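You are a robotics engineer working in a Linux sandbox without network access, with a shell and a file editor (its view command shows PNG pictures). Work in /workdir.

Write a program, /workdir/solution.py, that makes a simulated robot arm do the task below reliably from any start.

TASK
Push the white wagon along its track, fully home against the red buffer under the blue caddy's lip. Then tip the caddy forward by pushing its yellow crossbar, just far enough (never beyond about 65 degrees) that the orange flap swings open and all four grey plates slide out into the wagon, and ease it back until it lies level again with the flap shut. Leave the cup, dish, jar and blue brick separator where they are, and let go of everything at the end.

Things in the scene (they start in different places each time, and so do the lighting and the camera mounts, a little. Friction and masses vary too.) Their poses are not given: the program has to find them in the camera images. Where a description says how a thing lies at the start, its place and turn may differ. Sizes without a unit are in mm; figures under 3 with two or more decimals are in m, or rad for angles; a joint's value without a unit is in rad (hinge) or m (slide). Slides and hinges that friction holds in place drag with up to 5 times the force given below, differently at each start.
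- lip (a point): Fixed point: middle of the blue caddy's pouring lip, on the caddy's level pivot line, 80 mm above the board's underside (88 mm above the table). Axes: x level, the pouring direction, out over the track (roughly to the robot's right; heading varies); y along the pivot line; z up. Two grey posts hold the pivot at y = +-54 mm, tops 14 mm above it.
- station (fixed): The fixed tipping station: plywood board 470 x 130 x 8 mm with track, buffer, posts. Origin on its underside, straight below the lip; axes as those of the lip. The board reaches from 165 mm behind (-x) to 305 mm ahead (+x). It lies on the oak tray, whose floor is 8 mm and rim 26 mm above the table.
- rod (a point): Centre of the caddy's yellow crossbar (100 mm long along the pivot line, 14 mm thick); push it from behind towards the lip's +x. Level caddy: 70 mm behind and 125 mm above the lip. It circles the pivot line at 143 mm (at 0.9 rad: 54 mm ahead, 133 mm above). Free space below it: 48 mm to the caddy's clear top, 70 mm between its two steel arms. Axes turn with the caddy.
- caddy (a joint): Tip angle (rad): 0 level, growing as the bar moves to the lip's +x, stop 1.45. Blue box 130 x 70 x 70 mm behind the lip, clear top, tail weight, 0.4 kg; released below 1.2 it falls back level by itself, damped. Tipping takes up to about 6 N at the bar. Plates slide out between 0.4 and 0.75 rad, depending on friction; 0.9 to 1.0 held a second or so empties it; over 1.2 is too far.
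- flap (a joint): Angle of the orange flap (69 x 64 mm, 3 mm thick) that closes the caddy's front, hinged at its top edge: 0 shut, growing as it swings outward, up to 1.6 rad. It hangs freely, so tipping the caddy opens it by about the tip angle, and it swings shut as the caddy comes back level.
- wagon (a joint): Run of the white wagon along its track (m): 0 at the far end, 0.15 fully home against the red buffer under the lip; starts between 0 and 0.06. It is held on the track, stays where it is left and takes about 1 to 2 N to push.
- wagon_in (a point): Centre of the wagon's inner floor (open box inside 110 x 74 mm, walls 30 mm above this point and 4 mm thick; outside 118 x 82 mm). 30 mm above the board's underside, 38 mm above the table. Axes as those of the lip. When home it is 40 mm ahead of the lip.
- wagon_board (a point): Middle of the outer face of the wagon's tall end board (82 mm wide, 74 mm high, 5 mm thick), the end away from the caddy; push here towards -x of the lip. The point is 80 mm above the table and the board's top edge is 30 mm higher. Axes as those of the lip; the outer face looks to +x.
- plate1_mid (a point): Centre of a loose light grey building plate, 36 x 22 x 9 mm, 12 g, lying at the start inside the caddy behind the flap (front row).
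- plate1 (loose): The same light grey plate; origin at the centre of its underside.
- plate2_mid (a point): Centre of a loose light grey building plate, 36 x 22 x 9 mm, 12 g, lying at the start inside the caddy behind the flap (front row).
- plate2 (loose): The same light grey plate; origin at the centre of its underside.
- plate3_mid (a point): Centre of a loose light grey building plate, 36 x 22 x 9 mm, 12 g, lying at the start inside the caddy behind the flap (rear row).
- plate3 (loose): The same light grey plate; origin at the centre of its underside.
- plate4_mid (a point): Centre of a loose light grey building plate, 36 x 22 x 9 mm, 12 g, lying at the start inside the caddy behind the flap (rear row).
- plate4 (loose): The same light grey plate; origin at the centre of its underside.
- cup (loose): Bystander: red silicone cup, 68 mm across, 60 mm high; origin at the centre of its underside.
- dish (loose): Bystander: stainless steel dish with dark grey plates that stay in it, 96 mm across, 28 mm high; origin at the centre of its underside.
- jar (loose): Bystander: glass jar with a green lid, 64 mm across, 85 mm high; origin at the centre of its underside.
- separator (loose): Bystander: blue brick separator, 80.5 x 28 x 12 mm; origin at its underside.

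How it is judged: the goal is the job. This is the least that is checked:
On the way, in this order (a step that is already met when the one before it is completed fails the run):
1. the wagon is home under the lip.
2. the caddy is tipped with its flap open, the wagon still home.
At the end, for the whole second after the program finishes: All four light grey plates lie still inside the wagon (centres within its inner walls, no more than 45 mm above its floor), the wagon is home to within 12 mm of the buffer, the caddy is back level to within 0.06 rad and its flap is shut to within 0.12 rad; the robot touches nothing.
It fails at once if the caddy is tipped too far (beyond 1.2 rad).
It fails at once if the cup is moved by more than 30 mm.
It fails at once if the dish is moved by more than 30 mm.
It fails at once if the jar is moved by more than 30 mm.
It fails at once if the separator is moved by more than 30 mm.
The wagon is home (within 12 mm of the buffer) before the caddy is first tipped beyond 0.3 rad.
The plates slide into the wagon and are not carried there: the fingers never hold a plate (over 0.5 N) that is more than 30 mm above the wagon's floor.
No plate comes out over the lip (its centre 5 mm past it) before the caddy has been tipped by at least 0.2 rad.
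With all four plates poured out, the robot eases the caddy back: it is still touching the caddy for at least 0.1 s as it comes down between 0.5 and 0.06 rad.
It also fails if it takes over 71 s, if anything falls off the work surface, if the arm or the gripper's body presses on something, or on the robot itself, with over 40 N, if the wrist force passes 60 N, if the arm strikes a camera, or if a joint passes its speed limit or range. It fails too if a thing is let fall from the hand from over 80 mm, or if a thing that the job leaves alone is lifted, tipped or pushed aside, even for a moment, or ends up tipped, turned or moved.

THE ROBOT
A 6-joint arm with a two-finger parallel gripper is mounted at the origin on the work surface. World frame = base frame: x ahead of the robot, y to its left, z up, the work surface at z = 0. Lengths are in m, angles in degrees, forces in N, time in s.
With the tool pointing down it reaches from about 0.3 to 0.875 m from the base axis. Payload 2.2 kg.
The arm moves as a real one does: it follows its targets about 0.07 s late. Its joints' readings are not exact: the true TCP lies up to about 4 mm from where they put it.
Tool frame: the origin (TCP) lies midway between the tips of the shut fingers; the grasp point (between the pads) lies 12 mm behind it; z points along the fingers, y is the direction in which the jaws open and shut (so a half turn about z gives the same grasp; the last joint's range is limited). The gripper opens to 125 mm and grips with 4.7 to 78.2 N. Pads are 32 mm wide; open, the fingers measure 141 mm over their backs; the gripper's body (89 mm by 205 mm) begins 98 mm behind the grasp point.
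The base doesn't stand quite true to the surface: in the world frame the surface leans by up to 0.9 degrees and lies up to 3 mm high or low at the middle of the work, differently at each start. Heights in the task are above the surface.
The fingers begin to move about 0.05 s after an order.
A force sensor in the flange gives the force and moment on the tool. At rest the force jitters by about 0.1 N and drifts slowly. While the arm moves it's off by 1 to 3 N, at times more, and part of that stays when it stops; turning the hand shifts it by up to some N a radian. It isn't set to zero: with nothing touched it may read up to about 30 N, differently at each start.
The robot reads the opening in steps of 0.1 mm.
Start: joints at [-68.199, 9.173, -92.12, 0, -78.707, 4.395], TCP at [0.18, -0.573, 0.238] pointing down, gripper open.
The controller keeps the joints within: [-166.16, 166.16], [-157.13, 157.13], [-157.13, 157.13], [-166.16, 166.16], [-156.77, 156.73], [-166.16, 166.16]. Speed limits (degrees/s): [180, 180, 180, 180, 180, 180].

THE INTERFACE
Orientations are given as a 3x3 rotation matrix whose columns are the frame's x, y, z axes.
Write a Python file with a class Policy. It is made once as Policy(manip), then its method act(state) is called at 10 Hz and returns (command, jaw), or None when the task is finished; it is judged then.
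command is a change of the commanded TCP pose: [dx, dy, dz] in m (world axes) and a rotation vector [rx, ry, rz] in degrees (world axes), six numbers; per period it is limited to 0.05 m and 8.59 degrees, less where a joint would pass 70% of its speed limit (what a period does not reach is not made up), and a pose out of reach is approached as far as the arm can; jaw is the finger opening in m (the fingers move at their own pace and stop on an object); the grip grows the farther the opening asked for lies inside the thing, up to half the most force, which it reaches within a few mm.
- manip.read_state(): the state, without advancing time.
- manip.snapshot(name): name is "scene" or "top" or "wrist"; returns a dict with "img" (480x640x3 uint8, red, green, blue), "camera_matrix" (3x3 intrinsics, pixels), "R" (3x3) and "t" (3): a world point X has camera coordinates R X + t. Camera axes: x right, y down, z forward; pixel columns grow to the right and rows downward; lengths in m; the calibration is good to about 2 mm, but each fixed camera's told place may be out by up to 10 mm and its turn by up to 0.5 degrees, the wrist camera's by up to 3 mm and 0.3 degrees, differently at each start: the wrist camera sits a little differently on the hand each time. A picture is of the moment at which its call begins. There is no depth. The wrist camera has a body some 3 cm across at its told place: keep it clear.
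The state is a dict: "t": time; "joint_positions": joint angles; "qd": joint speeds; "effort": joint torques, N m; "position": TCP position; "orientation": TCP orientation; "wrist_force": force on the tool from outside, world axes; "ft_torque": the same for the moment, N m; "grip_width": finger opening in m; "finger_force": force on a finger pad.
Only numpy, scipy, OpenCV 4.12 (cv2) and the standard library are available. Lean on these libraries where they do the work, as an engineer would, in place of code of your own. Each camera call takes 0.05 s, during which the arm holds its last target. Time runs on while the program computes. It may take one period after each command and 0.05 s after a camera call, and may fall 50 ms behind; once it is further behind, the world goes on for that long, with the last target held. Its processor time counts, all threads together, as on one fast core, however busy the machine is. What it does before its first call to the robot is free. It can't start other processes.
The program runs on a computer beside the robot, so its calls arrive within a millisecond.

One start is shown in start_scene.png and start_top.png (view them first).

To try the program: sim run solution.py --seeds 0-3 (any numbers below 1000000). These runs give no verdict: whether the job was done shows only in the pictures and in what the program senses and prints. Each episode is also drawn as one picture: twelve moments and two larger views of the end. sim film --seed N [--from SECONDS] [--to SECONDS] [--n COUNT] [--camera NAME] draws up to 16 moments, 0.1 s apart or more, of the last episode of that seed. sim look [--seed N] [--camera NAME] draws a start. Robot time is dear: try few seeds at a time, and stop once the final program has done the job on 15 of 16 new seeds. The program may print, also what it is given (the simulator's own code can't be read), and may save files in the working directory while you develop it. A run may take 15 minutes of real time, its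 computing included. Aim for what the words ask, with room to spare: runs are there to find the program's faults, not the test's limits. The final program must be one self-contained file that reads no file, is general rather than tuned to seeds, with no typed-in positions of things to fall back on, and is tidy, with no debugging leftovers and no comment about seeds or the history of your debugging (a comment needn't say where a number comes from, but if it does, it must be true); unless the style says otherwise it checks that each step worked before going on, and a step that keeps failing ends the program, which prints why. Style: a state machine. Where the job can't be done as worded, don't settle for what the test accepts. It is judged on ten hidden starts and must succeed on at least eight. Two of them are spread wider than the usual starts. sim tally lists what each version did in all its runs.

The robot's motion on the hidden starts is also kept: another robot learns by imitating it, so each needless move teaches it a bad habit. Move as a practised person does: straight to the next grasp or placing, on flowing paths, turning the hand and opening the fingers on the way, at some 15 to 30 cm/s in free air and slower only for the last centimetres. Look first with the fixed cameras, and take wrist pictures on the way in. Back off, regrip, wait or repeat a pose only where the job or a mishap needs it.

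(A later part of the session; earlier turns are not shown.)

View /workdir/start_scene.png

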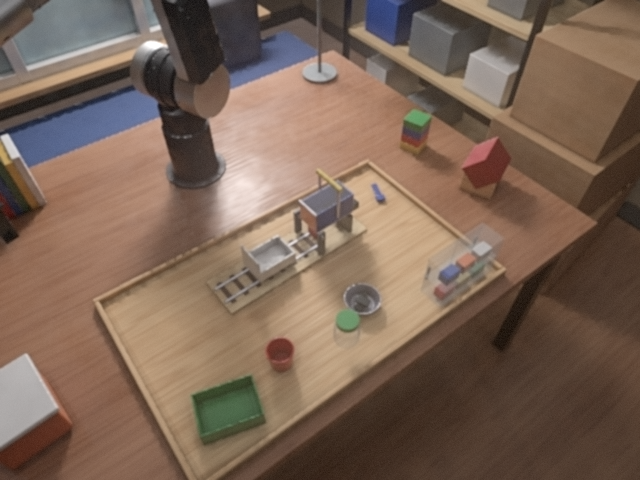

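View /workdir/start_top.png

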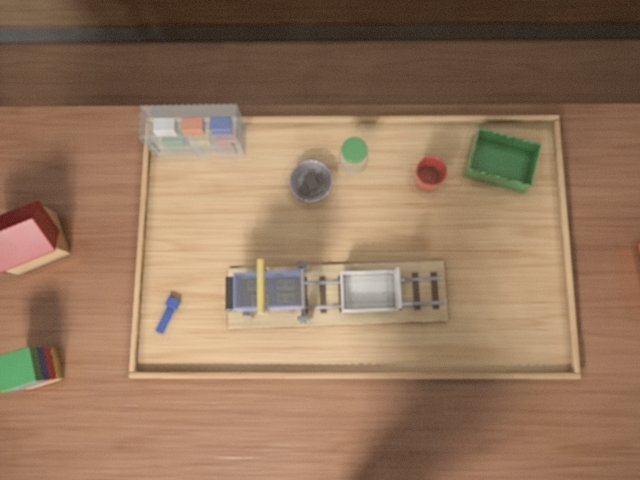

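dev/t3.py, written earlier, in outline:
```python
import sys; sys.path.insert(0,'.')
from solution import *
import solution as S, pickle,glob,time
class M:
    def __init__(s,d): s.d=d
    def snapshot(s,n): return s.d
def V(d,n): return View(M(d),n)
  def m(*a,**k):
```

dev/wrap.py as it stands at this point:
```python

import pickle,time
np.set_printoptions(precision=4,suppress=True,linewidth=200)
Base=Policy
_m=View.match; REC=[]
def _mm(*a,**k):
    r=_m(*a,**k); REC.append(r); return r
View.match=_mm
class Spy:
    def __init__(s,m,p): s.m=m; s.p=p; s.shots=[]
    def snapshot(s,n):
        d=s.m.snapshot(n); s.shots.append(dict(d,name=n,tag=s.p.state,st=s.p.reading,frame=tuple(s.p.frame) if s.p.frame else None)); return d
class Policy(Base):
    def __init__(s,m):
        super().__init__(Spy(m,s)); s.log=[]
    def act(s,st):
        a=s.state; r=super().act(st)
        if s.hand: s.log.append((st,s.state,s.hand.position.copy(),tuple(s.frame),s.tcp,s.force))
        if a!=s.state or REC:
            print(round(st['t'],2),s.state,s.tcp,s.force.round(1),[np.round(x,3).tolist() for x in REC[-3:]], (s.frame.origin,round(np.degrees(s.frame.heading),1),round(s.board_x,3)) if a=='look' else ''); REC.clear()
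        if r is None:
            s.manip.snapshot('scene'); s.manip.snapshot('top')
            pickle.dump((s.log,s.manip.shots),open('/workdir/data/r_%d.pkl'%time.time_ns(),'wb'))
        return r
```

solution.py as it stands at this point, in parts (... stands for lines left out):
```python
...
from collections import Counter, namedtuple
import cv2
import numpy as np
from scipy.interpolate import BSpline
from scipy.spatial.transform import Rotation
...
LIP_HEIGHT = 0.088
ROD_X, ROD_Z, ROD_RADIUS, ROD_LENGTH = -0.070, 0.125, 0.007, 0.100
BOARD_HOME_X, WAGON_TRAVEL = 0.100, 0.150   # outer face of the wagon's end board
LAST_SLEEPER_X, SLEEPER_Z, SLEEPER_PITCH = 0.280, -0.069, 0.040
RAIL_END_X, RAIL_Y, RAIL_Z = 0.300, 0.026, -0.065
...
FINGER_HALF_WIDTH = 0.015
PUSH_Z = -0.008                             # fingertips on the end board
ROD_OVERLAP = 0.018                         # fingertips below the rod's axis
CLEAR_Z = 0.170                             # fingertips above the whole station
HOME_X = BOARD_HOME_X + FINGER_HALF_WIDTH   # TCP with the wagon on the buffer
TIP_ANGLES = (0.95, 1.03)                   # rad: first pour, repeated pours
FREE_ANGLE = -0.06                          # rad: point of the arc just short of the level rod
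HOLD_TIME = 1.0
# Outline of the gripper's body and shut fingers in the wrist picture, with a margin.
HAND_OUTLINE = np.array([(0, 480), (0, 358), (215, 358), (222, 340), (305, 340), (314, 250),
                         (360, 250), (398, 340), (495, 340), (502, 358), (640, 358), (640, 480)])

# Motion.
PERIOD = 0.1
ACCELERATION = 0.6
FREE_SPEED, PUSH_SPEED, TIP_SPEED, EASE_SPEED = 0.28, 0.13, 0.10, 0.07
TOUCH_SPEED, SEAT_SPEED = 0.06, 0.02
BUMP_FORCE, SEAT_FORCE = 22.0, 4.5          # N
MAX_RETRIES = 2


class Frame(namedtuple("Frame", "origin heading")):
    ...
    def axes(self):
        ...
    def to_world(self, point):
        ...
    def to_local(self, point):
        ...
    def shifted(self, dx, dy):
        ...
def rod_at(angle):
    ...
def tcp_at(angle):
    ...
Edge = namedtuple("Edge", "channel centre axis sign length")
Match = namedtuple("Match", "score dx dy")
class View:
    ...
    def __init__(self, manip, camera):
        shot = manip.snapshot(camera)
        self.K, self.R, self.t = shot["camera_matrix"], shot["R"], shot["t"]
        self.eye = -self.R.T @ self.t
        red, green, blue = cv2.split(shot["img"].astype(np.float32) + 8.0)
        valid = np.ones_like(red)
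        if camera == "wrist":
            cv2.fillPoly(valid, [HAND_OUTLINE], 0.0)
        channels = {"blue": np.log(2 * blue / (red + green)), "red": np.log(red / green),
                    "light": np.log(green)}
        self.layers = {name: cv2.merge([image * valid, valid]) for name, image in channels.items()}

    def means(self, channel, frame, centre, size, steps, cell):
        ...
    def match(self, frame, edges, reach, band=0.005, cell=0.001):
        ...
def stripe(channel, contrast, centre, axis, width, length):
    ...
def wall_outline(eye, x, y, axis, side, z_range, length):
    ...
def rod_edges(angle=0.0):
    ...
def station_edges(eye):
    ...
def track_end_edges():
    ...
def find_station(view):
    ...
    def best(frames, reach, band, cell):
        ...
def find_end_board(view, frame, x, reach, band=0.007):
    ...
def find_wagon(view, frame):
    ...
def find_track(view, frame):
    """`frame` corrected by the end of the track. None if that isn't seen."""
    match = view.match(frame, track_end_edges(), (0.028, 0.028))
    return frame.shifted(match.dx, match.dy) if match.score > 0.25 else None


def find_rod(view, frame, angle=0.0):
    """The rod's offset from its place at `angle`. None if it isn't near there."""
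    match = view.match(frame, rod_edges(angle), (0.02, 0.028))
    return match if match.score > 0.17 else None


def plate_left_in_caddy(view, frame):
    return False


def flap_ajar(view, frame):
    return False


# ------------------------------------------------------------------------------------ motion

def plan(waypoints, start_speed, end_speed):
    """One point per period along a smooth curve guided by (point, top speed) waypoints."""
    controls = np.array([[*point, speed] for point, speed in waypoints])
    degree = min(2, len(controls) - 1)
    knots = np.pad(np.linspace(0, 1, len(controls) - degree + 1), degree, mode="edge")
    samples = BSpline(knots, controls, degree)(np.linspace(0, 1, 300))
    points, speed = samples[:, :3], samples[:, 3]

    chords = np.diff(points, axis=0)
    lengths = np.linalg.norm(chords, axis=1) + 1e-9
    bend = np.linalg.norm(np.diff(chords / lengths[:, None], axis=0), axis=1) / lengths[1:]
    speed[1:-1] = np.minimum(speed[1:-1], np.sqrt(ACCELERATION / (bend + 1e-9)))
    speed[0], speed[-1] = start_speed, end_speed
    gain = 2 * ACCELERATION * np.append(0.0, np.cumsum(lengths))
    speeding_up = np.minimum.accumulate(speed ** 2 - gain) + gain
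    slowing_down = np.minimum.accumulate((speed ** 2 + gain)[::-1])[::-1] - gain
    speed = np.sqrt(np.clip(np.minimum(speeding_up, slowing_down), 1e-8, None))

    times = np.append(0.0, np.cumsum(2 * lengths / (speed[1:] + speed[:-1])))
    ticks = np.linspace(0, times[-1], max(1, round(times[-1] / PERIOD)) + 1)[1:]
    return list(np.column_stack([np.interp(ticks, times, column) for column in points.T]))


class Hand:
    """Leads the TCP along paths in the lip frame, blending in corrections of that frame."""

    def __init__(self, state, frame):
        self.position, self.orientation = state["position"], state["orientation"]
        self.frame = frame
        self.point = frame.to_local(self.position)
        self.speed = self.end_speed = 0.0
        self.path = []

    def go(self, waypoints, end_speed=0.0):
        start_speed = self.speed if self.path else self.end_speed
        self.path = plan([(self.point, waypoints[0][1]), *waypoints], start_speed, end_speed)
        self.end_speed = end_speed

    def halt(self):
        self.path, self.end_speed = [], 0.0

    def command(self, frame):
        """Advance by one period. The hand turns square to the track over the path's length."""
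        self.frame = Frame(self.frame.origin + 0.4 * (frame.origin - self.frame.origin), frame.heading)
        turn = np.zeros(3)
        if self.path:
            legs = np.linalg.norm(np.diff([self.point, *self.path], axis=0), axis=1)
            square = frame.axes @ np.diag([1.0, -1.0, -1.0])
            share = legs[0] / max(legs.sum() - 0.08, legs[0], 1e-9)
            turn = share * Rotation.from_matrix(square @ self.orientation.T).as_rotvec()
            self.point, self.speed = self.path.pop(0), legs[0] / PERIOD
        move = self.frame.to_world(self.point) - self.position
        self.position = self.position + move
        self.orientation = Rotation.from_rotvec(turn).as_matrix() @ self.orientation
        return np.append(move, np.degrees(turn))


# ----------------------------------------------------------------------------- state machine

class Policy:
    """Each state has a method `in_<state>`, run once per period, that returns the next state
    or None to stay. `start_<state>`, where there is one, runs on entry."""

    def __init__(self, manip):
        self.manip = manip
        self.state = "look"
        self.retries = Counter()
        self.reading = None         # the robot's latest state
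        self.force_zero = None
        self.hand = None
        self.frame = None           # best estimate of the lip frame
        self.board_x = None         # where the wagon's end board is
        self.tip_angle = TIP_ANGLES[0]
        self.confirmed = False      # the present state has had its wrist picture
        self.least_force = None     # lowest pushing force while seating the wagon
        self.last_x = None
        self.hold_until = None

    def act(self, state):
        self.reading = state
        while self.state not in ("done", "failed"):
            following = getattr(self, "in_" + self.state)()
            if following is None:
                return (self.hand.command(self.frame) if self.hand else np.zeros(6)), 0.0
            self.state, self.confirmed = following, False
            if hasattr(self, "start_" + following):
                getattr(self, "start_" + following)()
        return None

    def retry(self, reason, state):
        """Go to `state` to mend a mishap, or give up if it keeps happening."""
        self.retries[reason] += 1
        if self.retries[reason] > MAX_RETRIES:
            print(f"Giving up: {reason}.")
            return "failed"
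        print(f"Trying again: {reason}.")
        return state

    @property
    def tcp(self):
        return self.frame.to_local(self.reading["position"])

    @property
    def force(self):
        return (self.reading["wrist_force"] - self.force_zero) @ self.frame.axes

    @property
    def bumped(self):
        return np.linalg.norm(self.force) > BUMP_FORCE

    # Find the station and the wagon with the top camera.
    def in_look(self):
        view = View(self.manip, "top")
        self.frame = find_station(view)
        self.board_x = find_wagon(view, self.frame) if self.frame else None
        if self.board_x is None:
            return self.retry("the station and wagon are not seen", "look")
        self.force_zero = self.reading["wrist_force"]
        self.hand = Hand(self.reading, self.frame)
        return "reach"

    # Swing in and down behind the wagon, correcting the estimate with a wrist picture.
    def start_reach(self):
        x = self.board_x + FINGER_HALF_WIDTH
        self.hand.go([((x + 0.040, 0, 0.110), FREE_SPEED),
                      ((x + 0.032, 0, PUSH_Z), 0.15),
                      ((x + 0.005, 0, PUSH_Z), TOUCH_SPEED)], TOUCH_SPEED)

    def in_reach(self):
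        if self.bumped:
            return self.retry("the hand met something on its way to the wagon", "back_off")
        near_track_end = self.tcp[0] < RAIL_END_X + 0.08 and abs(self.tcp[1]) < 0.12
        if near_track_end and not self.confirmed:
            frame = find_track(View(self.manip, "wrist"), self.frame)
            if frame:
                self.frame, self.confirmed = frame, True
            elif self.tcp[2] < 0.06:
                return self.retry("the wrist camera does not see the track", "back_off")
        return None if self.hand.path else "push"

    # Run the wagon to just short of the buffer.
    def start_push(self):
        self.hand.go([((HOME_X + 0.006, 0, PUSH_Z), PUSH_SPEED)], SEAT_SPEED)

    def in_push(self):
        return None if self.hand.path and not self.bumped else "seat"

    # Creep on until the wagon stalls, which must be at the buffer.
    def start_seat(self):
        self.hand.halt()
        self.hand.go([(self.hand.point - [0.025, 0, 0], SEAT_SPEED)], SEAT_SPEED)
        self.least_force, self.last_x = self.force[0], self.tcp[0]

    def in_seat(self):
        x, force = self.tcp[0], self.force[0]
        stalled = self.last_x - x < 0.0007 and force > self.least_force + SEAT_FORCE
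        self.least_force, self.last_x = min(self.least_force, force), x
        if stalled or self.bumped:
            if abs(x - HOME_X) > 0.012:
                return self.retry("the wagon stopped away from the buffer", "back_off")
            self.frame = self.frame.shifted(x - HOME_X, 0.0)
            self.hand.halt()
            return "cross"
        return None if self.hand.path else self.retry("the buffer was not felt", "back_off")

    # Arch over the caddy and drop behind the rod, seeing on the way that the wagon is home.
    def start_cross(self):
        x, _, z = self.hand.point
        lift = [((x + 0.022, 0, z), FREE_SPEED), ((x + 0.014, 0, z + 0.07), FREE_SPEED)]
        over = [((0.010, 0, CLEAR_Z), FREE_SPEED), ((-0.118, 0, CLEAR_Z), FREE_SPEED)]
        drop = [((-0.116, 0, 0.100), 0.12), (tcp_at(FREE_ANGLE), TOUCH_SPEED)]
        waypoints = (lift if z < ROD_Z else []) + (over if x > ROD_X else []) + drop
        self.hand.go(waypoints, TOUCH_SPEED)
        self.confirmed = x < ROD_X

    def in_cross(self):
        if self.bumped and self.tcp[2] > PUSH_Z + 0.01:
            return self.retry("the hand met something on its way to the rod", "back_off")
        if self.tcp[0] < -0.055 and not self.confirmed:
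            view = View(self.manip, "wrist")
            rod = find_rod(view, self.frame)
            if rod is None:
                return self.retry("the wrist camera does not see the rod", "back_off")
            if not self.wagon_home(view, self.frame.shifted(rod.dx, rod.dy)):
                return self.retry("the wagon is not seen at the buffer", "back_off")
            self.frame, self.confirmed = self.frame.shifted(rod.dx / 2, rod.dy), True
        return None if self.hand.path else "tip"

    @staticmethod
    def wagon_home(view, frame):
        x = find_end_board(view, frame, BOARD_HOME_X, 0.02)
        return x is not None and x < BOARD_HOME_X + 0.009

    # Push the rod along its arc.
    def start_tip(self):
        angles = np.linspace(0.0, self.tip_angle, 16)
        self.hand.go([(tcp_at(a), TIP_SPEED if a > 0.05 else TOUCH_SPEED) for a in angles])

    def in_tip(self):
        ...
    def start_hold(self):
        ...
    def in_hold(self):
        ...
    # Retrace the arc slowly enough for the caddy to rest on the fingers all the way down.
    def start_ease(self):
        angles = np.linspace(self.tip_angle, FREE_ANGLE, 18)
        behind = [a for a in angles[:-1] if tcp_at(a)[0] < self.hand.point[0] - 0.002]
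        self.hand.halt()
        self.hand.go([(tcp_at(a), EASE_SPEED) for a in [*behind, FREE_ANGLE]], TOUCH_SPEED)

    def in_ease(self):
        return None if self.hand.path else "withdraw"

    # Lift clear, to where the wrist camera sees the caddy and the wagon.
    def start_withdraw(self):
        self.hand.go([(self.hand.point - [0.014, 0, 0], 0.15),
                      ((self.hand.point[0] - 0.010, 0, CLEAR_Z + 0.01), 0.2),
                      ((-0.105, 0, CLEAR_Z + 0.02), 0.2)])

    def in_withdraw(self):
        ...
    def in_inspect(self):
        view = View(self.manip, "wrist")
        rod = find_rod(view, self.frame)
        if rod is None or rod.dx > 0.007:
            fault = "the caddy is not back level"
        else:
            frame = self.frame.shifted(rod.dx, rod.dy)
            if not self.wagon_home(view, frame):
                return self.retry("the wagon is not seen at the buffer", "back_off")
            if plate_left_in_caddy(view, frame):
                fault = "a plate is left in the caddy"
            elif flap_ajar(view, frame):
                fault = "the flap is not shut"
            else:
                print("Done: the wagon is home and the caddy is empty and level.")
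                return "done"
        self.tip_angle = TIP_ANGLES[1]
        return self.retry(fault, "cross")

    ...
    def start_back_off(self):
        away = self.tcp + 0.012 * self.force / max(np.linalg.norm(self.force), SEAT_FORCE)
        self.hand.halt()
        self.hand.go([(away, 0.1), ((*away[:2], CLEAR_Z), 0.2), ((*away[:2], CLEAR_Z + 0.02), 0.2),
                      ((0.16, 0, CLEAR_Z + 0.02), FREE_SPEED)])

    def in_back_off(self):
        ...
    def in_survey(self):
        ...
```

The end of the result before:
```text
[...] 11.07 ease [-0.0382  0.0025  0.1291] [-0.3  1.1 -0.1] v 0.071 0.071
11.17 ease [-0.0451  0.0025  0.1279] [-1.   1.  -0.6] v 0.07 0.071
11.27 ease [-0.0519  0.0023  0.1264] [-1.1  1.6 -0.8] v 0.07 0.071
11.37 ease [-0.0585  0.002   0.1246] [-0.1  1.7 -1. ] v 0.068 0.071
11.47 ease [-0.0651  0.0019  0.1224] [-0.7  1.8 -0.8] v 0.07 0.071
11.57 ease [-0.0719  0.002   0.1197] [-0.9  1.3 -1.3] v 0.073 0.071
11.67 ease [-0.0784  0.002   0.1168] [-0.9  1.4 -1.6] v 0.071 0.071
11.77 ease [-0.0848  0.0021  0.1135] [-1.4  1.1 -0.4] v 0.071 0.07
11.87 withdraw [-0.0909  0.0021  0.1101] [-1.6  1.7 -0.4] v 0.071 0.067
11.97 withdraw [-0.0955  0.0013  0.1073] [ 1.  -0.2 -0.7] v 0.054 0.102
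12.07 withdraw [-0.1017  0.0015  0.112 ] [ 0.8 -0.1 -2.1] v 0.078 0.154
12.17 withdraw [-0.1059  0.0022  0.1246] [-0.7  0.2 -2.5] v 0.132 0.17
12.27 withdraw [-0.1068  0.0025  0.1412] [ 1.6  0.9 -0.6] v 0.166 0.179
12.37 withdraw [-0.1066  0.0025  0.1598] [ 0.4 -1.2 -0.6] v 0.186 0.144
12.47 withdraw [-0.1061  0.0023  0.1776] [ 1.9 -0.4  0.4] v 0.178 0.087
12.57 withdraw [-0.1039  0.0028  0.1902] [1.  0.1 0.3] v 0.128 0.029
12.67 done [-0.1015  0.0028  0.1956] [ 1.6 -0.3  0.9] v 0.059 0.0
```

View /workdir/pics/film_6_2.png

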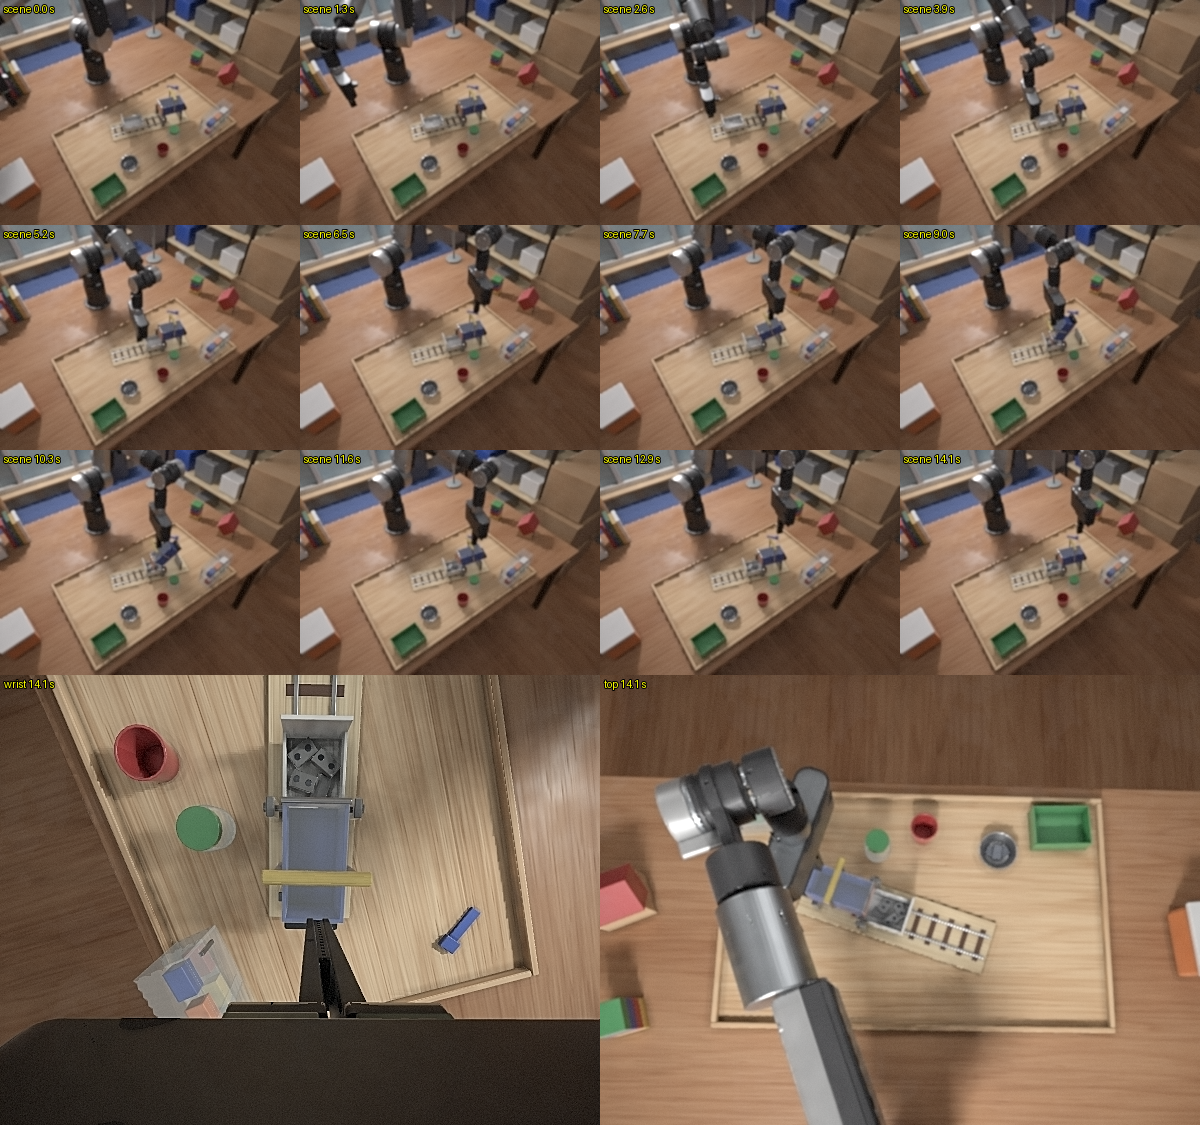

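```bash
cd /workdir; cat > dev/t5.py <<'E'
import pickle,glob,numpy as np,sys,cv2
sys.path.insert(0,'dev')
from t3 import *
np.set_printoptions(precision=1,suppress=True,linewidth=200)
fs=sorted(glob.glob('data/r_*'))
rows=[]
for f in fs[-3:]:
    log,shots=pickle.load(open(f,'rb'))
    b=np.zeros(3)
    for i in range(2,len(log)):
        mv=log[i-1][2]-log[i-2][2]; e=log[i][0]['position']-(log[i-1][2]-.7*mv)
        A=Frame(*log[i][3]).axes
        if log[i][1] in('reach','cross'):
            r=e-b; u=mv/max(np.linalg.norm(mv),1e-6); b=b+.2*(r-u*(r@u))
        if i%5==0 and i<100: print(log[i][1],e@A*1000,b@A*1000)
    print()
    ims=[]
    for s in shots:
        if s['name']=='wrist' and s['tag']!='hold': ims.append(s['img'][:380,100:540,::-1])
    sc=shots[-2]; X=Frame(*sc['frame']).origin; u=sc['camera_matrix']@(sc['R']@X+sc['t']); u=(u[:2]/u[2]).astype(int)
    ims.append(cv2.resize(sc['img'][u[1]-48:u[1]+47,u[0]-55:u[0]+55,::-1],None,fx=4,fy=4,interpolation=cv2.INTER_CUBIC))
    rows.append(np.hstack(ims))
cv2.imwrite('pics/m.png',np.vstack(rows))
E
python3 dev/t5.py
```

View /workdir/pics/m.png

```text
reach [-0.5  0.   0.8] [-0.1 -0.1  0.5]
reach [-1.6  1.2  1.7] [-0.2 -0.   1.3]
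reach [-1.6  1.   1.9] [-0.2  0.   1.9]
reach [-1.   0.9  2.5] [-0.2  0.3  2.5]
reach [1.2 0.3 1. ] [-0.   0.2  2.2]
push [ 0.1 -0.9  0.1] [ 1.1 -0.9  1.4]
push [-0.4 -0.7  0.7] [ 1.1 -0.9  1.4]
seat [ 0.4 -0.7  0.3] [ 1.1 -0.9  1.4]
cross [ 3.2 -0.7  0.4] [ 1.1 -0.8  1. ]
cross [ 1.  -1.6  1.3] [ 0.8 -1.9  0.9]
cross [-0.3 -0.8  2.3] [ 1.  -1.3  1.2]
cross [ 1.1 -1.5  1. ] [ 1.2 -1.   1.7]
cross [ 1.1 -3.  -2.6] [-0.1 -1.3  1.6]
tip [-0.3  0.2  1.4] [-0.1 -1.3  1.6]
tip [ 1.8 -0.5  0.6] [-0.1 -1.3  1.6]
tip [ 2.1 -2.2 -0.4] [-0.1 -1.3  1.6]
hold [ 1.4 -1.8 -0.3] [-0.1 -1.3  1.6]
hold [ 0.7 -1.3 -0.2] [-0.1 -1.3  1.6]
ease [-0.3 -0.4  0.3] [-0.1 -1.3  1.6]

reach [-0.5  0.6  0.6] [-0.   0.   0.5]
reach [-1.3  2.1  1.5] [-0.   0.1  1.2]
reach [-1.6  2.   2. ] [-0.2  0.   1.7]
reach [-2.8  0.6  0.7] [-1.1 -0.6  1.4]
reach [-0.3 -0.3  0.3] [-1.1 -0.7  1. ]
reach [2.2 1.1 1.9] [-0.  -0.2  0.6]
push [-0.2 -0.7 -0.1] [ 0.7 -1.1  0.1]
push [-1.  -0.9  0.6] [ 0.7 -1.1  0.1]
seat [-1.  -0.7  0.3] [ 0.7 -1.1  0.1]
cross [ 3.2 -0.7  0.3] [ 0.7 -1.   0.1]
cross [ 1.7 -0.9  1.7] [ 0.7 -1.3  0.4]
cross [ 0.1 -0.2  3. ] [ 1.5 -0.7  1.2]
cross [ 0.6 -0.6  2.6] [ 1.6 -0.3  2.4]
cross [ 0.3 -2.8 -2.8] [-0.2 -0.9  2.1]
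tip [-0.1 -0.6  0.1] [-0.2 -0.9  2.1]
tip [ 1.4 -0.1  1.3] [-0.2 -0.9  2.1]
tip [ 1.7 -1.5  0.3] [-0.2 -0.9  2.1]
hold [ 1.2 -1.8 -0.5] [-0.2 -0.9  2.1]
hold [ 0.2 -1.4 -0.4] [-0.2 -0.9  2.1]

reach [2.6 1.8 4.6] [0.4 1.4 2.4]
reach [1.5 2.4 5.4] [0.7 2.3 4.3]
reach [1.9 2.4 6.5] [0.7 2.6 5.2]
reach [2.1 0.5 4.6] [0.5 1.8 4.7]
reach [3.3 3.  6.1] [1.3 1.6 3.9]
push [4.  2.  4.9] [3.1 1.6 3.3]
push [3.7 2.1 5.5] [3.1 1.6 3.3]
push [3.  2.9 5.8] [3.1 1.6 3.3]
seat [4.8 3.  5.9] [3.1 1.6 3.3]
cross [3.3 1.6 4.8] [3.  2.1 4.4]
cross [5.4 2.6 7.8] [5.1 1.8 5.3]
cross [4.4 3.4 8.4] [6.  2.7 6.9]
cross [4.5 2.4 4.6] [5.9 2.5 7. ]
tip [5.5 2.1 5.2] [4.7 2.2 6.5]
tip [4.4 3.3 7.7] [4.7 2.2 6.5]
tip [6.8 1.5 4.9] [4.7 2.2 6.5]
hold [6.6 1.5 4.7] [4.7 2.2 6.5]
hold [5.6 2.2 5.2] [4.7 2.2 6.5]
ease [4.7 2.4 5.6] [4.7 2.2 6.5]
```

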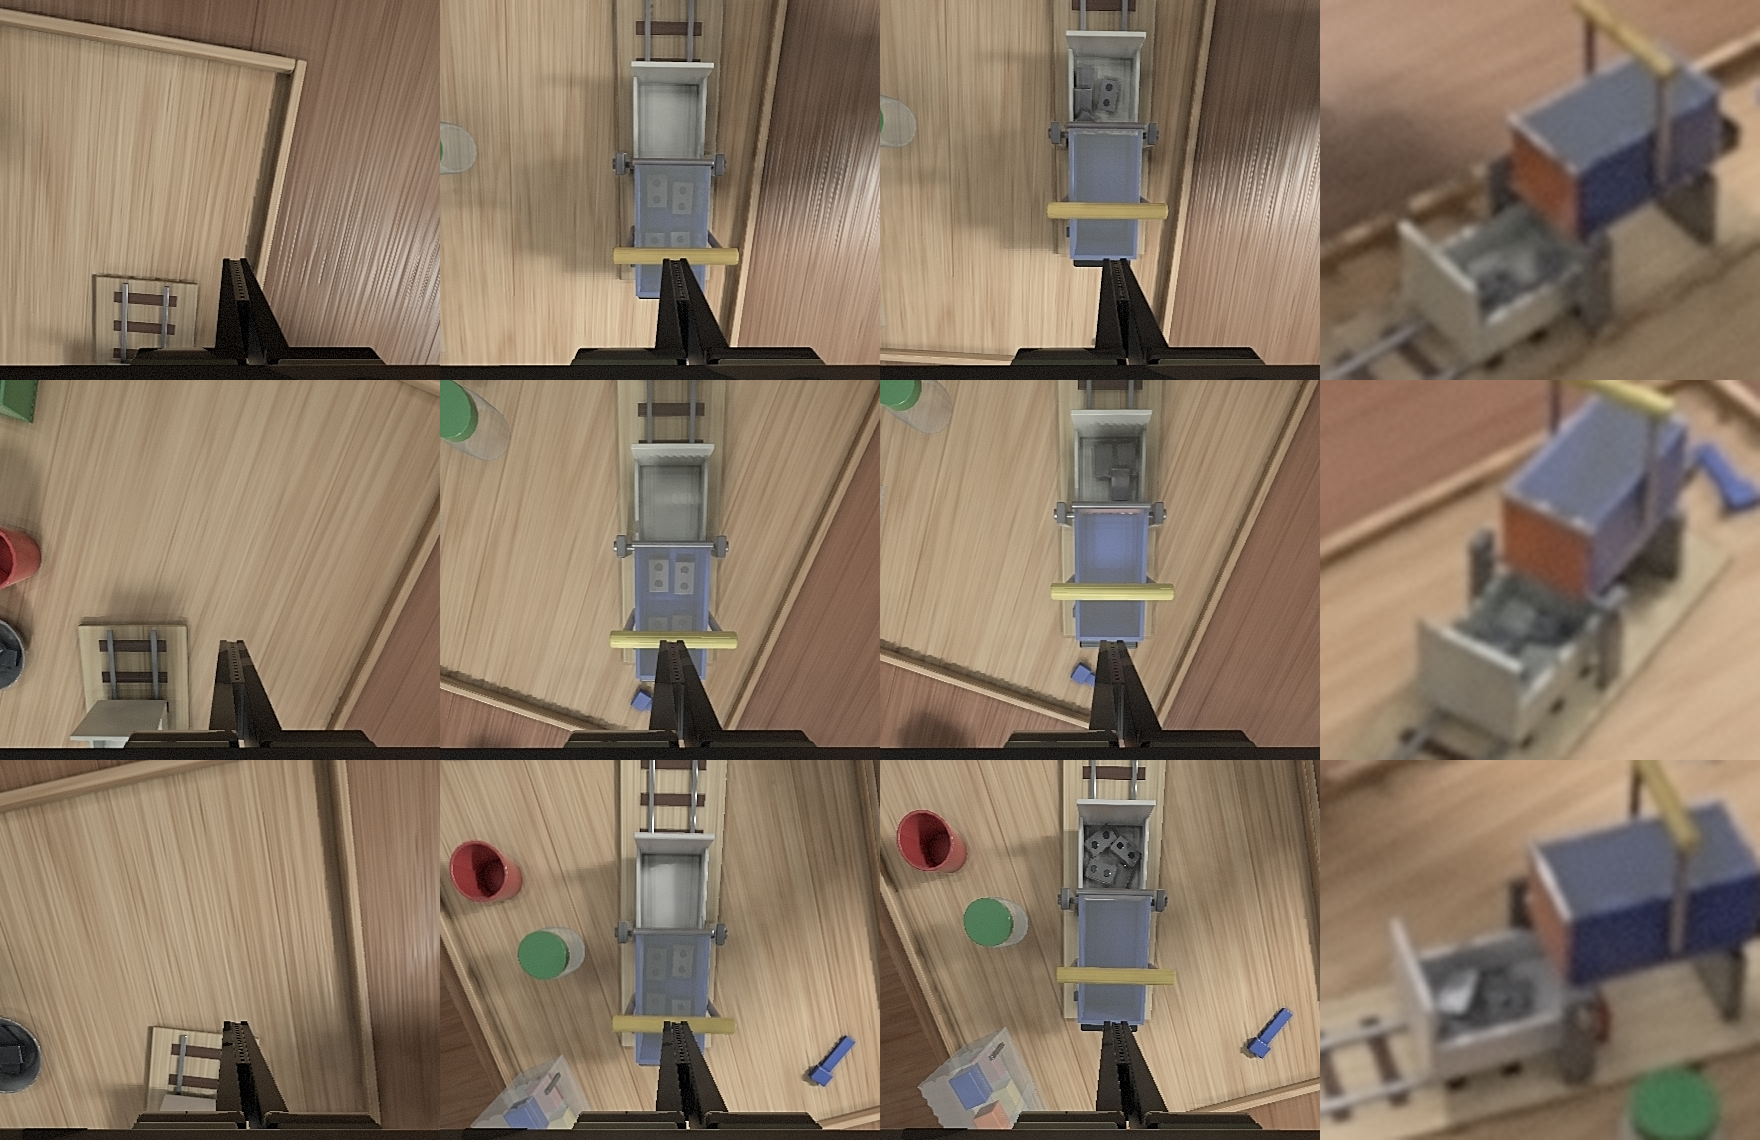

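```bash
cd /workdir; cat > dev/t6.py <<'E'
import pickle,glob,numpy as np,sys,cv2
sys.path.insert(0,'dev')
from t3 import *
np.set_printoptions(precision=3,suppress=True,linewidth=200)
rows=[]
for f in sorted(glob.glob('data/r_*')):
    log,shots=pickle.load(open(f,'rb')); ims=[]
    for s in shots:
        if s['name']=='wrist' and s['tag'] in('cross','inspect'):
            v=V(s,'wrist'); fr=Frame(*s['frame']); r=find_rod(v,fr); fr=fr.shifted(r.dx,r.dy)
            m=v.means('blue',fr,(-.035,0,.006),(.015,.015),np.array([22,17]),.001)
            m2=v.means('blue',fr,(-.11,0,.006),(.007,.015),np.array([3,17]),.001)
            w=v.means('blue',fr,(.097,0,.0),(.005,.05),np.array([0,0]),.001)
            wall=v.means('blue',fr,(-.035,0,.07),(.04,.003),np.array([0,42]),.001)
            red=v.means('red',fr,(.012,0,.01),(.003,.05),np.array([12,0]),.001)
            print(s['tag'],np.array([np.nanmin(m),np.nanmax(m),np.nanmin(m2)]),w[0],np.nanmax(wall).round(3),red[0,::2])
            ims.append(np.clip((np.nan_to_num(v.means('blue',fr,(-.02,0,.006),(.0005,.0005),np.array([260,90]),.0005))+.1)*500,0,255).astype(np.uint8))
    rows.append(np.hstack(ims[-2:]))
cv2.imwrite('pics/m.png',np.vstack(rows))
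E
python3 dev/t6.py
```

View /workdir/pics/m.png

```text
cross [-0.001  0.096    nan] [-0.065] 0.127 [ 0.007  0.022  0.029  0.01  -0.005 -0.009 -0.01  -0.009 -0.009 -0.009 -0.01  -0.009 -0.009]
inspect [0.041 0.135 0.055] [-0.098] 0.149 [-0.002  0.012  0.018  0.021  0.022  0.027  0.017  0.003 -0.002 -0.004 -0.004 -0.003 -0.001]
cross [-0.009  0.156 -0.403] [-0.057] 0.224 [-0.021 -0.015 -0.014 -0.014 -0.013 -0.015 -0.016 -0.016 -0.016 -0.015 -0.015 -0.015 -0.016]
inspect [0.162 0.274 0.044] [-0.054] 0.255 [ 0.027  0.081  0.089  0.058  0.002 -0.008 -0.003 -0.002 -0.004 -0.005 -0.004 -0.003 -0.001]
cross [-0.003  0.109 -0.463] [-0.051] 0.183 [-0.001  0.01   0.013  0.005 -0.002 -0.004 -0.004 -0.003 -0.002 -0.002 -0.002 -0.003 -0.003]
inspect [0.064 0.156 0.064] [-0.09] 0.186 [-0.012  0.001  0.002 -0.001  0.003  0.012  0.016  0.008 -0.003 -0.007 -0.009 -0.011 -0.013]
/workdir/dev/t6.py:16: RuntimeWarning: All-NaN slice encountered
  print(s['tag'],np.array([np.nanmin(m),np.nanmax(m),np.nanmin(m2)]),w[0],np.nanmax(wall).round(3),red[0,::2])
```

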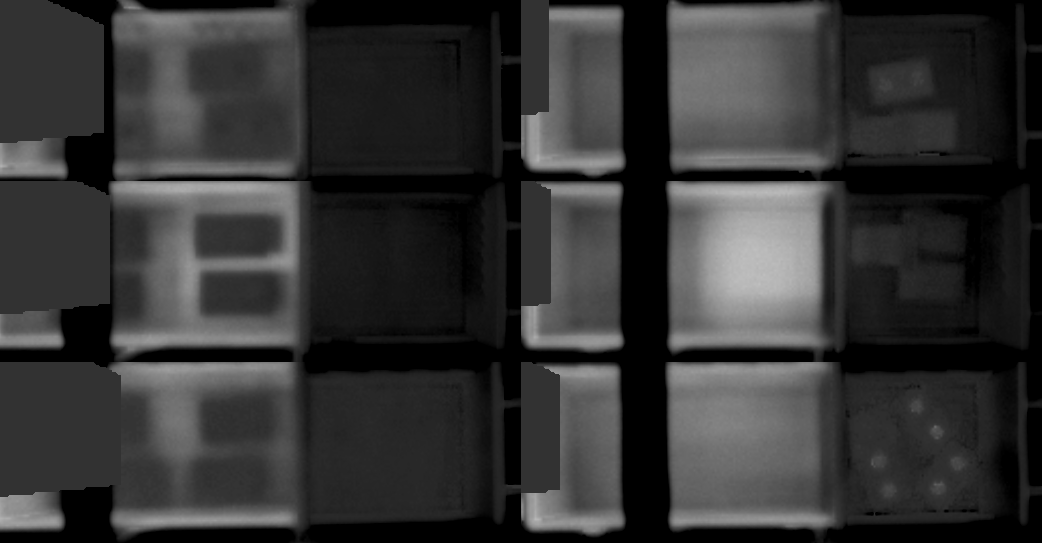

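```bash
cd /workdir; python3 - <<'E'
s=open('solution.py').read()
def rep(a,b):
    global s
    assert s.count(a)==1,a
    s=s.replace(a,b)
rep(s[s.index("# Outline of the gripper's body"):s.index("\n# Motion.")],'''JAW_OPEN = 0.125
# Outline of the gripper in the wrist picture, in pixels and with a margin.
SHUT_OUTLINE = np.array([(0, 480), (0, 358), (215, 358), (222, 340), (305, 340), (314, 250),
                         (360, 250), (398, 340), (495, 340), (502, 358), (640, 358), (640, 480)])
OPEN_OUTLINE = np.array([(0, 480), (0, 358), (40, 342), (130, 342), (222, 250), (250, 250),
                         (250, 305), (222, 358), (462, 358), (420, 305), (420, 250), (452, 250),
                         (570, 342), (640, 342), (640, 480)])
''')
rep('PERIOD = 0.1\n','PERIOD, LAG = 0.1, 0.07\n')
rep('''        shot = manip.snapshot(camera)
''','''        jaw_open = manip.read_state()["grip_width"] > JAW_OPEN / 2
        shot = manip.snapshot(camera)
''')
rep('[HAND_OUTLINE]','[OPEN_OUTLINE if jaw_open else SHUT_OUTLINE]')
rep('match.score > 0.25 else','match.score > 0.22 else')
rep(s[s.index("def plate_left_in_caddy"):s.index("\n# ------------------------------------------------------------------------------------ motion")],'''def greyest_spot(view, frame):
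    """The lowest blueness on the level caddy's floor, where the rod doesn't hide it.
    A grey plate is less blue than the bare floor."""
    middle, floor_z, steps, cell = -0.066, 0.006, np.array([50, 16]), 0.001
    spots = view.means("blue", frame, (middle, 0.0, floor_z), (0.009, 0.015), steps, cell)
    x = middle + cell * np.arange(-steps[0], steps[0] + 1)
    eye = frame.to_local(view.eye)
    behind_rod = eye[0] + (ROD_X - eye[0]) * (eye[2] - floor_z) / (eye[2] - ROD_Z)
    return np.nan_to_num(spots[:, np.abs(x - behind_rod) > 0.021], nan=np.inf).min()


def flap_ajar(view, frame):
    """Whether the orange flap shows ahead of its hinge."""
    strips = view.means("red", frame, (0.028, 0.0, 0.010), (0.003, 0.05), np.array([12, 0]), 0.001)
    return np.nan_to_num(strips).max() > 0.22


def wagon_home(view, frame):
    x = find_end_board(view, frame, BOARD_HOME_X, 0.02)
    return x is not None and x < BOARD_HOME_X + 0.008

''')
rep('''    @staticmethod
    def wagon_home(view, frame):
        x = find_end_board(view, frame, BOARD_HOME_X, 0.02)
        return x is not None and x < BOARD_HOME_X + 0.009

''','')
rep('''        self.speed = self.end_speed = 0.0
        self.path = []

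    def go(self, waypoints, end_speed=0.0):
        start_speed = self.speed if self.path else self.end_speed
        self.path = plan([(self.point, waypoints[0][1]), *waypoints], start_speed, end_speed)
        self.end_speed = end_speed

    def halt(self):
        self.path, self.end_speed = [], 0.0
''','''        self.move = np.zeros(3)
        self.path, self.end_speed = [], 0.0

    def go(self, waypoints, end_speed=0.0):
        """Start a new path, flowing on from the last one if that was completed."""
        start_speed = 0.0 if self.path else self.end_speed
        self.path = plan([(self.point, waypoints[0][1]), *waypoints], start_speed, end_speed)
        self.end_speed = end_speed

    def trim(self, measured):
        """In free air, bring the summed commands into line with the measured TCP.
        The error along the motion is left out, since it can't be told from lag."""
        error = measured - (self.position - self.move * LAG / PERIOD)
        along = self.move / max(np.linalg.norm(self.move), 1e-6)
        self.position = self.position + 0.15 * (error - along * (error @ along))
''')
rep('''            self.point, self.speed = self.path.pop(0), legs[0] / PERIOD
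        move = self.frame.to_world(self.point) - self.position
        self.position = self.position + move
''','''            self.point = self.path.pop(0)
        self.move = self.frame.to_world(self.point) - self.position
        self.position = self.position + self.move
''')
rep('np.append(move, np.degrees','np.append(self.move, np.degrees')
s=s.replace('            self.hand.halt()\n','').replace('        self.hand.halt()\n','')
rep('''        self.least_force = None     # lowest pushing force while seating the wagon
''','''        self.jaw = JAW_OPEN
        self.drags = []             # pushing forces while the wagon runs
        self.plate_blueness = None  # of the plates as seen inside the caddy
''')
rep('else np.zeros(6)), 0.0','else np.zeros(6)), self.jaw')
rep('''    # Swing in and down behind the wagon, correcting the estimate with a wrist picture.
''','''    # Swing in and down behind the wagon. The fingers shut once the wrist camera has seen
    # the end of the track between them.
''')
rep('''[((x + 0.040, 0, 0.110), FREE_SPEED),
                      ((x + 0.032, 0, PUSH_Z), 0.15),''','''[((x + 0.065, 0, 0.100), FREE_SPEED),
                      ((x + 0.030, 0, PUSH_Z), 0.15),''')
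rep(s[s.index("        near_track_end ="):s.index('        return None if self.hand.path else "push"')],'''        self.hand.trim(self.reading["position"])
        if self.jaw > 0 and self.tcp[0] < RAIL_END_X + 0.10 and abs(self.tcp[1]) < 0.08:
            frame = find_track(View(self.manip, "wrist"), self.frame)
            if frame:
                self.frame, self.jaw = frame, 0.0
            elif self.tcp[2] < 0.06:
                return self.retry("the wrist camera does not see the track", "back_off")
''')
rep('''        self.hand.go([((HOME_X + 0.006, 0, PUSH_Z), PUSH_SPEED)], SEAT_SPEED)

    def in_push(self):
''','''        x = min(HOME_X + 0.005, self.hand.point[0] - 0.002)
        self.hand.go([((x, 0, PUSH_Z), PUSH_SPEED)], SEAT_SPEED)

    def in_push(self):
        self.drags.append(self.force[0])
''')
rep('''        self.least_force, self.last_x = self.force[0], self.tcp[0]
''','''        self.last_x = np.inf
''')
rep('''        x, force = self.tcp[0], self.force[0]
        stalled = self.last_x - x < 0.0007 and force > self.least_force + SEAT_FORCE
        self.least_force, self.last_x = min(self.least_force, force), x
''','''        x = self.tcp[0]
        stalled = self.last_x - x < 0.0007 and self.force[0] > np.median(self.drags) + SEAT_FORCE
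        self.last_x = x
''')
rep('''            return self.retry("the hand met something on its way to the rod", "back_off")
''','''            return self.retry("the hand met something on its way to the rod", "back_off")
        self.hand.trim(self.reading["position"])
''')
rep('''            if not self.wagon_home(view, self.frame.shifted(rod.dx, rod.dy)):
                return self.retry("the wagon is not seen at the buffer", "back_off")
''','''            seen = self.frame.shifted(rod.dx, rod.dy)
            if not wagon_home(view, seen):
                return self.retry("the wagon is not seen at the buffer", "back_off")
            if self.plate_blueness is None:
                self.plate_blueness = greyest_spot(view, seen)
            # Along the track, the picture and the touch at the buffer count equally.
''')
rep('self.wagon_home(view, frame)','wagon_home(view, frame)')
rep('if plate_left_in_caddy(view, frame):','if greyest_spot(view, frame) < self.plate_blueness + 0.02:')
rep('''    def in_ease(self):
''','''    def in_ease(self):
        if self.force[0] > BUMP_FORCE:
            return self.retry("the hand met something on its way back", "back_off")
''')
rep('''        self.hand.go([(away, 0.1),''','''        self.jaw = 0.0
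        self.hand.go([(away, 0.1),''')
open('solution.py','w').write(s)
w=open('dev/wrap.py').read()
w=w.replace("    def snapshot(s,n):","    def read_state(s): return s.m.read_state()\n    def snapshot(s,n):")
w=w.replace("class Spy:","_g=greyest_spot\ndef greyest_spot(*a):\n    r=_g(*a); REC.append(r); return r\nclass Spy:")
open('dev/wrap.py','w').write(w)
t=open('dev/t3.py').read().replace("    def snapshot(s,n)","    def read_state(s): return s.d.get('st',{'grip_width':0})\n    def snapshot(s,n)")
open('dev/t3.py','w').write(t)
E
python3 dev/t3.py | head -24 | cut -c1-80; cat solution.py dev/wrap.py > dev/logged.py; sim run dev/logged.py --seeds 2,12,14,25
```

```text
10 [0.67  0.004 0.088] -106.5 0.209 [0.52 0.22 0.39 0.23] 0.1
11 [0.515 0.044 0.088] -110.5 0.224 [0.54 0.22 0.43 0.23] 0.085
12 [0.525 0.219 0.088] -105.0 0.203 [0.5  0.18 0.42 0.29] 0.084
13 [0.552 0.064 0.088] -100.0 0.201 [0.5  0.21 0.4  0.22] 0.087
14 [0.661 0.113 0.088] -74.5 0.233 [0.57 0.23 0.44 0.26] 0.085
15 [0.59  0.062 0.088] -111.0 0.224 [0.52 0.2  0.4  0.27] 0.082
16 [0.553 0.104 0.088] -103.5 0.245 [0.55 0.21 0.43 0.29] 0.09
17 [ 0.659 -0.056  0.088] -96.5 0.229 [0.43 0.19 0.35 0.15] 0.09
18 [0.615 0.121 0.088] -109.5 0.204 [0.52 0.23 0.42 0.25] 0.093
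19 [0.585 0.13  0.088] -109.5 0.241 [0.5  0.19 0.38 0.22] 0.086
20 [ 0.557 -0.039  0.088] -89.0 0.203 [0.46 0.22 0.38 0.23] 0.085
21 [0.578 0.049 0.088] -107.5 0.221 [0.5  0.19 0.39 0.26] 0.087
22 [ 0.641 -0.009  0.088] -83.0 0.193 [0.51 0.21 0.39 0.2 ] 0.098
23 [0.561 0.198 0.088] -108.5 0.198 [0.51 0.23 0.41 0.18] 0.082
24 [ 0.573 -0.034  0.088] -91.5 0.233 [0.46 0.19 0.39 0.22] 0.092
25 [ 0.536 -0.093  0.088] -94.5 0.193 [0.47 0.15 0.38 0.22] 0.093
26 [0.57  0.105 0.088] -82.0 0.197 [0.5  0.22 0.38 0.22] 0.097
27 [0.62  0.11  0.088] -99.0 0.197 [0.51 0.22 0.4  0.19] 0.096
28 [0.587 0.12  0.088] -111.5 0.193 [0.47 0.19 0.38 0.24] 0.095
29 [0.606 0.155 0.088] -99.0 0.219 [0.54 0.21 0.41 0.19] 0.094
30 [0.494 0.039 0.088] -87.0 0.194 [0.52 0.16 0.41 0.27] 0.092
31 [ 0.463 -0.04   0.088] -85.0 0.239 [0.47 0.2  0.41 0.29] 0.092
32 [0.536 0.179 0.088] -96.5 0.234 [0.53 0.19 0.42 0.25] 0.088
33 [0.622 0.056 0.088] -102.0 0.214 [0.5  0.22 0.39 0.21] 0.09
seed 2: ran (14.0 s, 0.05 s of it while the program computed)
  peaks (forces smoothed over 0.04 s; joint_speed as a share of its limit): {'wrist_N': 11.15, 'joint_speed': 0.26}
  printed:
    0.0 reach [ 0.7849 -0.2216  0.1448] [0. 0. 0.] [[0.302, 0.0, 0.004], [0.323, 0.057, 0.0], [0.275, -0.001, 0.0]] (array([0.626 , 0.1146, 0.088 ]), np.float64(-107.5), np.float64(0.231))
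    2.0 reach [ 0.3953 -0.0312  0.0911] [ 0.5 -2.3 -0.2] [[0.368, 0.002, -0.013]] 
    3.15 push [ 0.2577  0.0005 -0.0056] [0.8 0.9 0.4] [] 
    4.25 seat [ 0.1243  0.0012 -0.0056] [ 1.8 -0.9  1.7] [] 
    4.75 cross [ 0.115   0.0012 -0.0055] [11.   0.8  3.3] [] 
    6.25 cross [-0.0707 -0.0005  0.1693] [ 1.7 -0.4  0.8] [[0.342, -0.001, 0.001], [0.298, -0.002, 0.0], -0.004000000189989805] 
    7.0 tip [-0.103  -0.0019  0.0993] [ 0.8  0.  -1.2] [] 
    8.6 hold [ 0.0395 -0.0001  0.1115] [ 1.1 -0.1 -0.2] [] 
    9.2 hold [0.0402 0.0001 0.1109] [ 0.  -1.1  0.5] [[0.336, 0.0, 0.0]] 
    9.65 ease [0.0393 0.0002 0.1113] [ 0.2 -1.6  0.5] [] 
    11.75 withdraw [-0.0943  0.0001  0.1047] [1.5 0.  0.9] [] 
    Done: the wagon is home and the caddy is empty and level.
    12.55 done [-0.106   0.0007  0.1897] [ 1.6 -0.   0.2] [[0.384, 0.0, -0.001], [0.231, -0.001, 0.0], 0.054999999701976776] 
seed 12: ran (14.1 s, 0.05 s of it while the program computed)
  peaks (forces smoothed over 0.04 s; joint_speed as a share of its limit): {'wrist_N': 9.99, 'joint_speed': 0.28}
  printed:
    0.0 reach [ 0.8538 -0.1337  0.1449] [0. 0. 0.] [[0.292, 0.001, 0.003], [0.34, 0.032, 0.0], [0.3, 0.0, 0.0]] (array([0.5148, 0.2287, 0.088 ]), np.float64(-104.0), np.float64(0.207))
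    2.2 reach [ 0.3757 -0.0224  0.0906] [-0.5  0.2  0.7] [[0.38, 0.006, -0.001]] 
    3.35 push [ 0.235  -0.0018 -0.0073] [-0.8 -0.9 -0.7] [] 
    4.25 seat [ 0.1249  0.0005 -0.0065] [-0.8 -1.7 -0.7] [] 
    4.85 cross [ 0.115   0.0004 -0.0064] [ 9.  -0.4 -1.2] [] 
    6.35 cross [-0.0715  0.0034  0.1688] [-1.2  0.   0.3] [[0.477, 0.0, -0.003], [0.372, 0.001, 0.0], -0.0010000000474974513] 
    7.1 tip [-0.1026 -0.0018  0.0998] [-1.5 -0.9 -0.7] [] 
    8.7 hold [ 0.0395 -0.0002  0.1117] [-0.7 -0.1  0.7] [] 
    9.3 hold [0.0404 0.     0.111 ] [-2.  -1.7  1.5] [[0.375, 0.003, 0.0]] 
    9.75 ease [0.0395 0.0001 0.1115] [-1.9 -2.3  0.7] [] 
    11.85 withdraw [-0.0943 -0.      0.1045] [ 1.  -1.   0.1] [] 
    Done: the wagon is home and the caddy is empty and level.
    12.65 done [-0.1059  0.0004  0.1897] [-0.9 -0.8  0.5] [[0.35, 0.001, 0.0], [0.322, 0.001, 0.0], 0.08299999684095383] 
seed 14: ran (14.61 s, 0.06 s of it while the program computed)
  peaks (forces smoothed over 0.04 s; joint_speed as a share of its limit): {'wrist_N': 9.96, 'joint_speed': 0.16}
  printed:
    0.0 reach [ 0.5359 -0.6349  0.1503] [0. 0. 0.] [[0.367, -0.001, 0.001], [0.327, 0.061, 0.0], [0.265, 0.0, 0.0]] (array([0.6308, 0.1261, 0.088 ]), np.float64(-73.0), np.float64(0.236))
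    2.61 reach [ 0.3252 -0.0632  0.0808] [-1.1  0.1  1.2] [[0.238, 0.008, -0.008]] 
    3.66 push [ 0.2599 -0.0006 -0.0079] [-1.3 -1.  -1.5] [] 
    4.86 seat [ 0.1219  0.0002 -0.0066] [-0.6  0.7 -0.5] [] 
    5.36 cross [ 0.115   0.0002 -0.0065] [ 9.3  1.1 -2. ] [] 
    6.86 cross [-0.0716 -0.0047  0.1719] [-0.1 -0.6 -0.1] [[0.337, -0.001, 0.006], [0.243, 0.001, 0.0], -0.020999999716877937] 
    7.61 tip [-0.104  -0.0017  0.0988] [-1.7 -0.8 -1.3] [] 
    9.21 hold [0.0395 0.0004 0.1104] [-0.1  0.5  0.3] [] 
    9.81 hold [0.0397 0.0003 0.11  ] [-1.4 -0.8  0.9] [[0.32, 0.001, -0.003]] 
    10.26 ease [0.0392 0.0003 0.1102] [-1.3 -0.7  0.5] [] 
    12.36 withdraw [-0.0945  0.0001  0.1036] [-0.4 -0.2  0.5] [] 
    Done: the wagon is home and the caddy is empty and level.
    13.16 done [-0.1055  0.0011  0.1884] [-0.4  0.5  0.6] [[0.348, 0.0, -0.001], [0.249, 0.0, 0.0], 0.024000000208616257] 
seed 25: ran (13.1 s, 0.05 s of it while the program computed)
  peaks (forces smoothed over 0.04 s; joint_speed as a share of its limit): {'wrist_N': 12.96, 'joint_speed': 0.25}
  printed:
    0.0 reach [ 0.511  -0.2748  0.1448] [0. 0. 0.] [[0.271, 0.002, 0.008], [0.304, 0.024, 0.0], [0.22, 0.0, 0.0]] (array([ 0.5008, -0.085 ,  0.088 ]), np.float64(-95.5), np.float64(0.199))
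    1.4 reach [ 0.3352 -0.072   0.0985] [ 0.5 -1.7  0.3] [[0.285, -0.004, 0.006]] 
    2.45 push [ 0.2251 -0.0008 -0.0066] [ 0.3 -0.4 -0.5] [] 
    3.35 seat [ 0.1242  0.0005 -0.0056] [-0.2 -0.1  0. ] [] 
    3.85 cross [ 0.115   0.0005 -0.0056] [10.4 -0.7 -0.9] [] 
    5.35 cross [-0.071  -0.0017  0.1706] [-1.6  1.1 -0.3] [[0.389, 0.0, 0.002], [0.378, 0.0, 0.0], -0.004000000189989805] 
    6.1 tip [-0.1033 -0.0014  0.1   ] [-0.9 -2.  -0.9] [] 
    7.7 hold [0.0373 0.0009 0.1122] [-8.2 -1.3  8.1] [] 
    8.3 hold [0.0373 0.0009 0.112 ] [-10.7  -1.6   8.9] [[0.384, -0.003, 0.0]] 
    8.75 ease [0.0373 0.0009 0.112 ] [-10.6  -1.7   8.8] [] 
    10.85 withdraw [-0.0943  0.0001  0.1039] [ 0.6 -0.9  2.2] [] 
    Done: the wagon is home and the caddy is empty and level.
    11.65 done [-0.1052  0.001   0.1887] [-0.6 -0.1  1.5] [[0.391, 0.0, -0.001], [0.285, 0.001, 0.0], 0.07599999755620956] 
seed 2 drawn, picture: /workdir/pics/film_10_2.png
seed 12 drawn, picture: /workdir/pics/film_10_12.png
seed 14 drawn, picture: /workdir/pics/film_10_14.png
seed 25 drawn, picture: /workdir/pics/film_10_25.png
4 run
```

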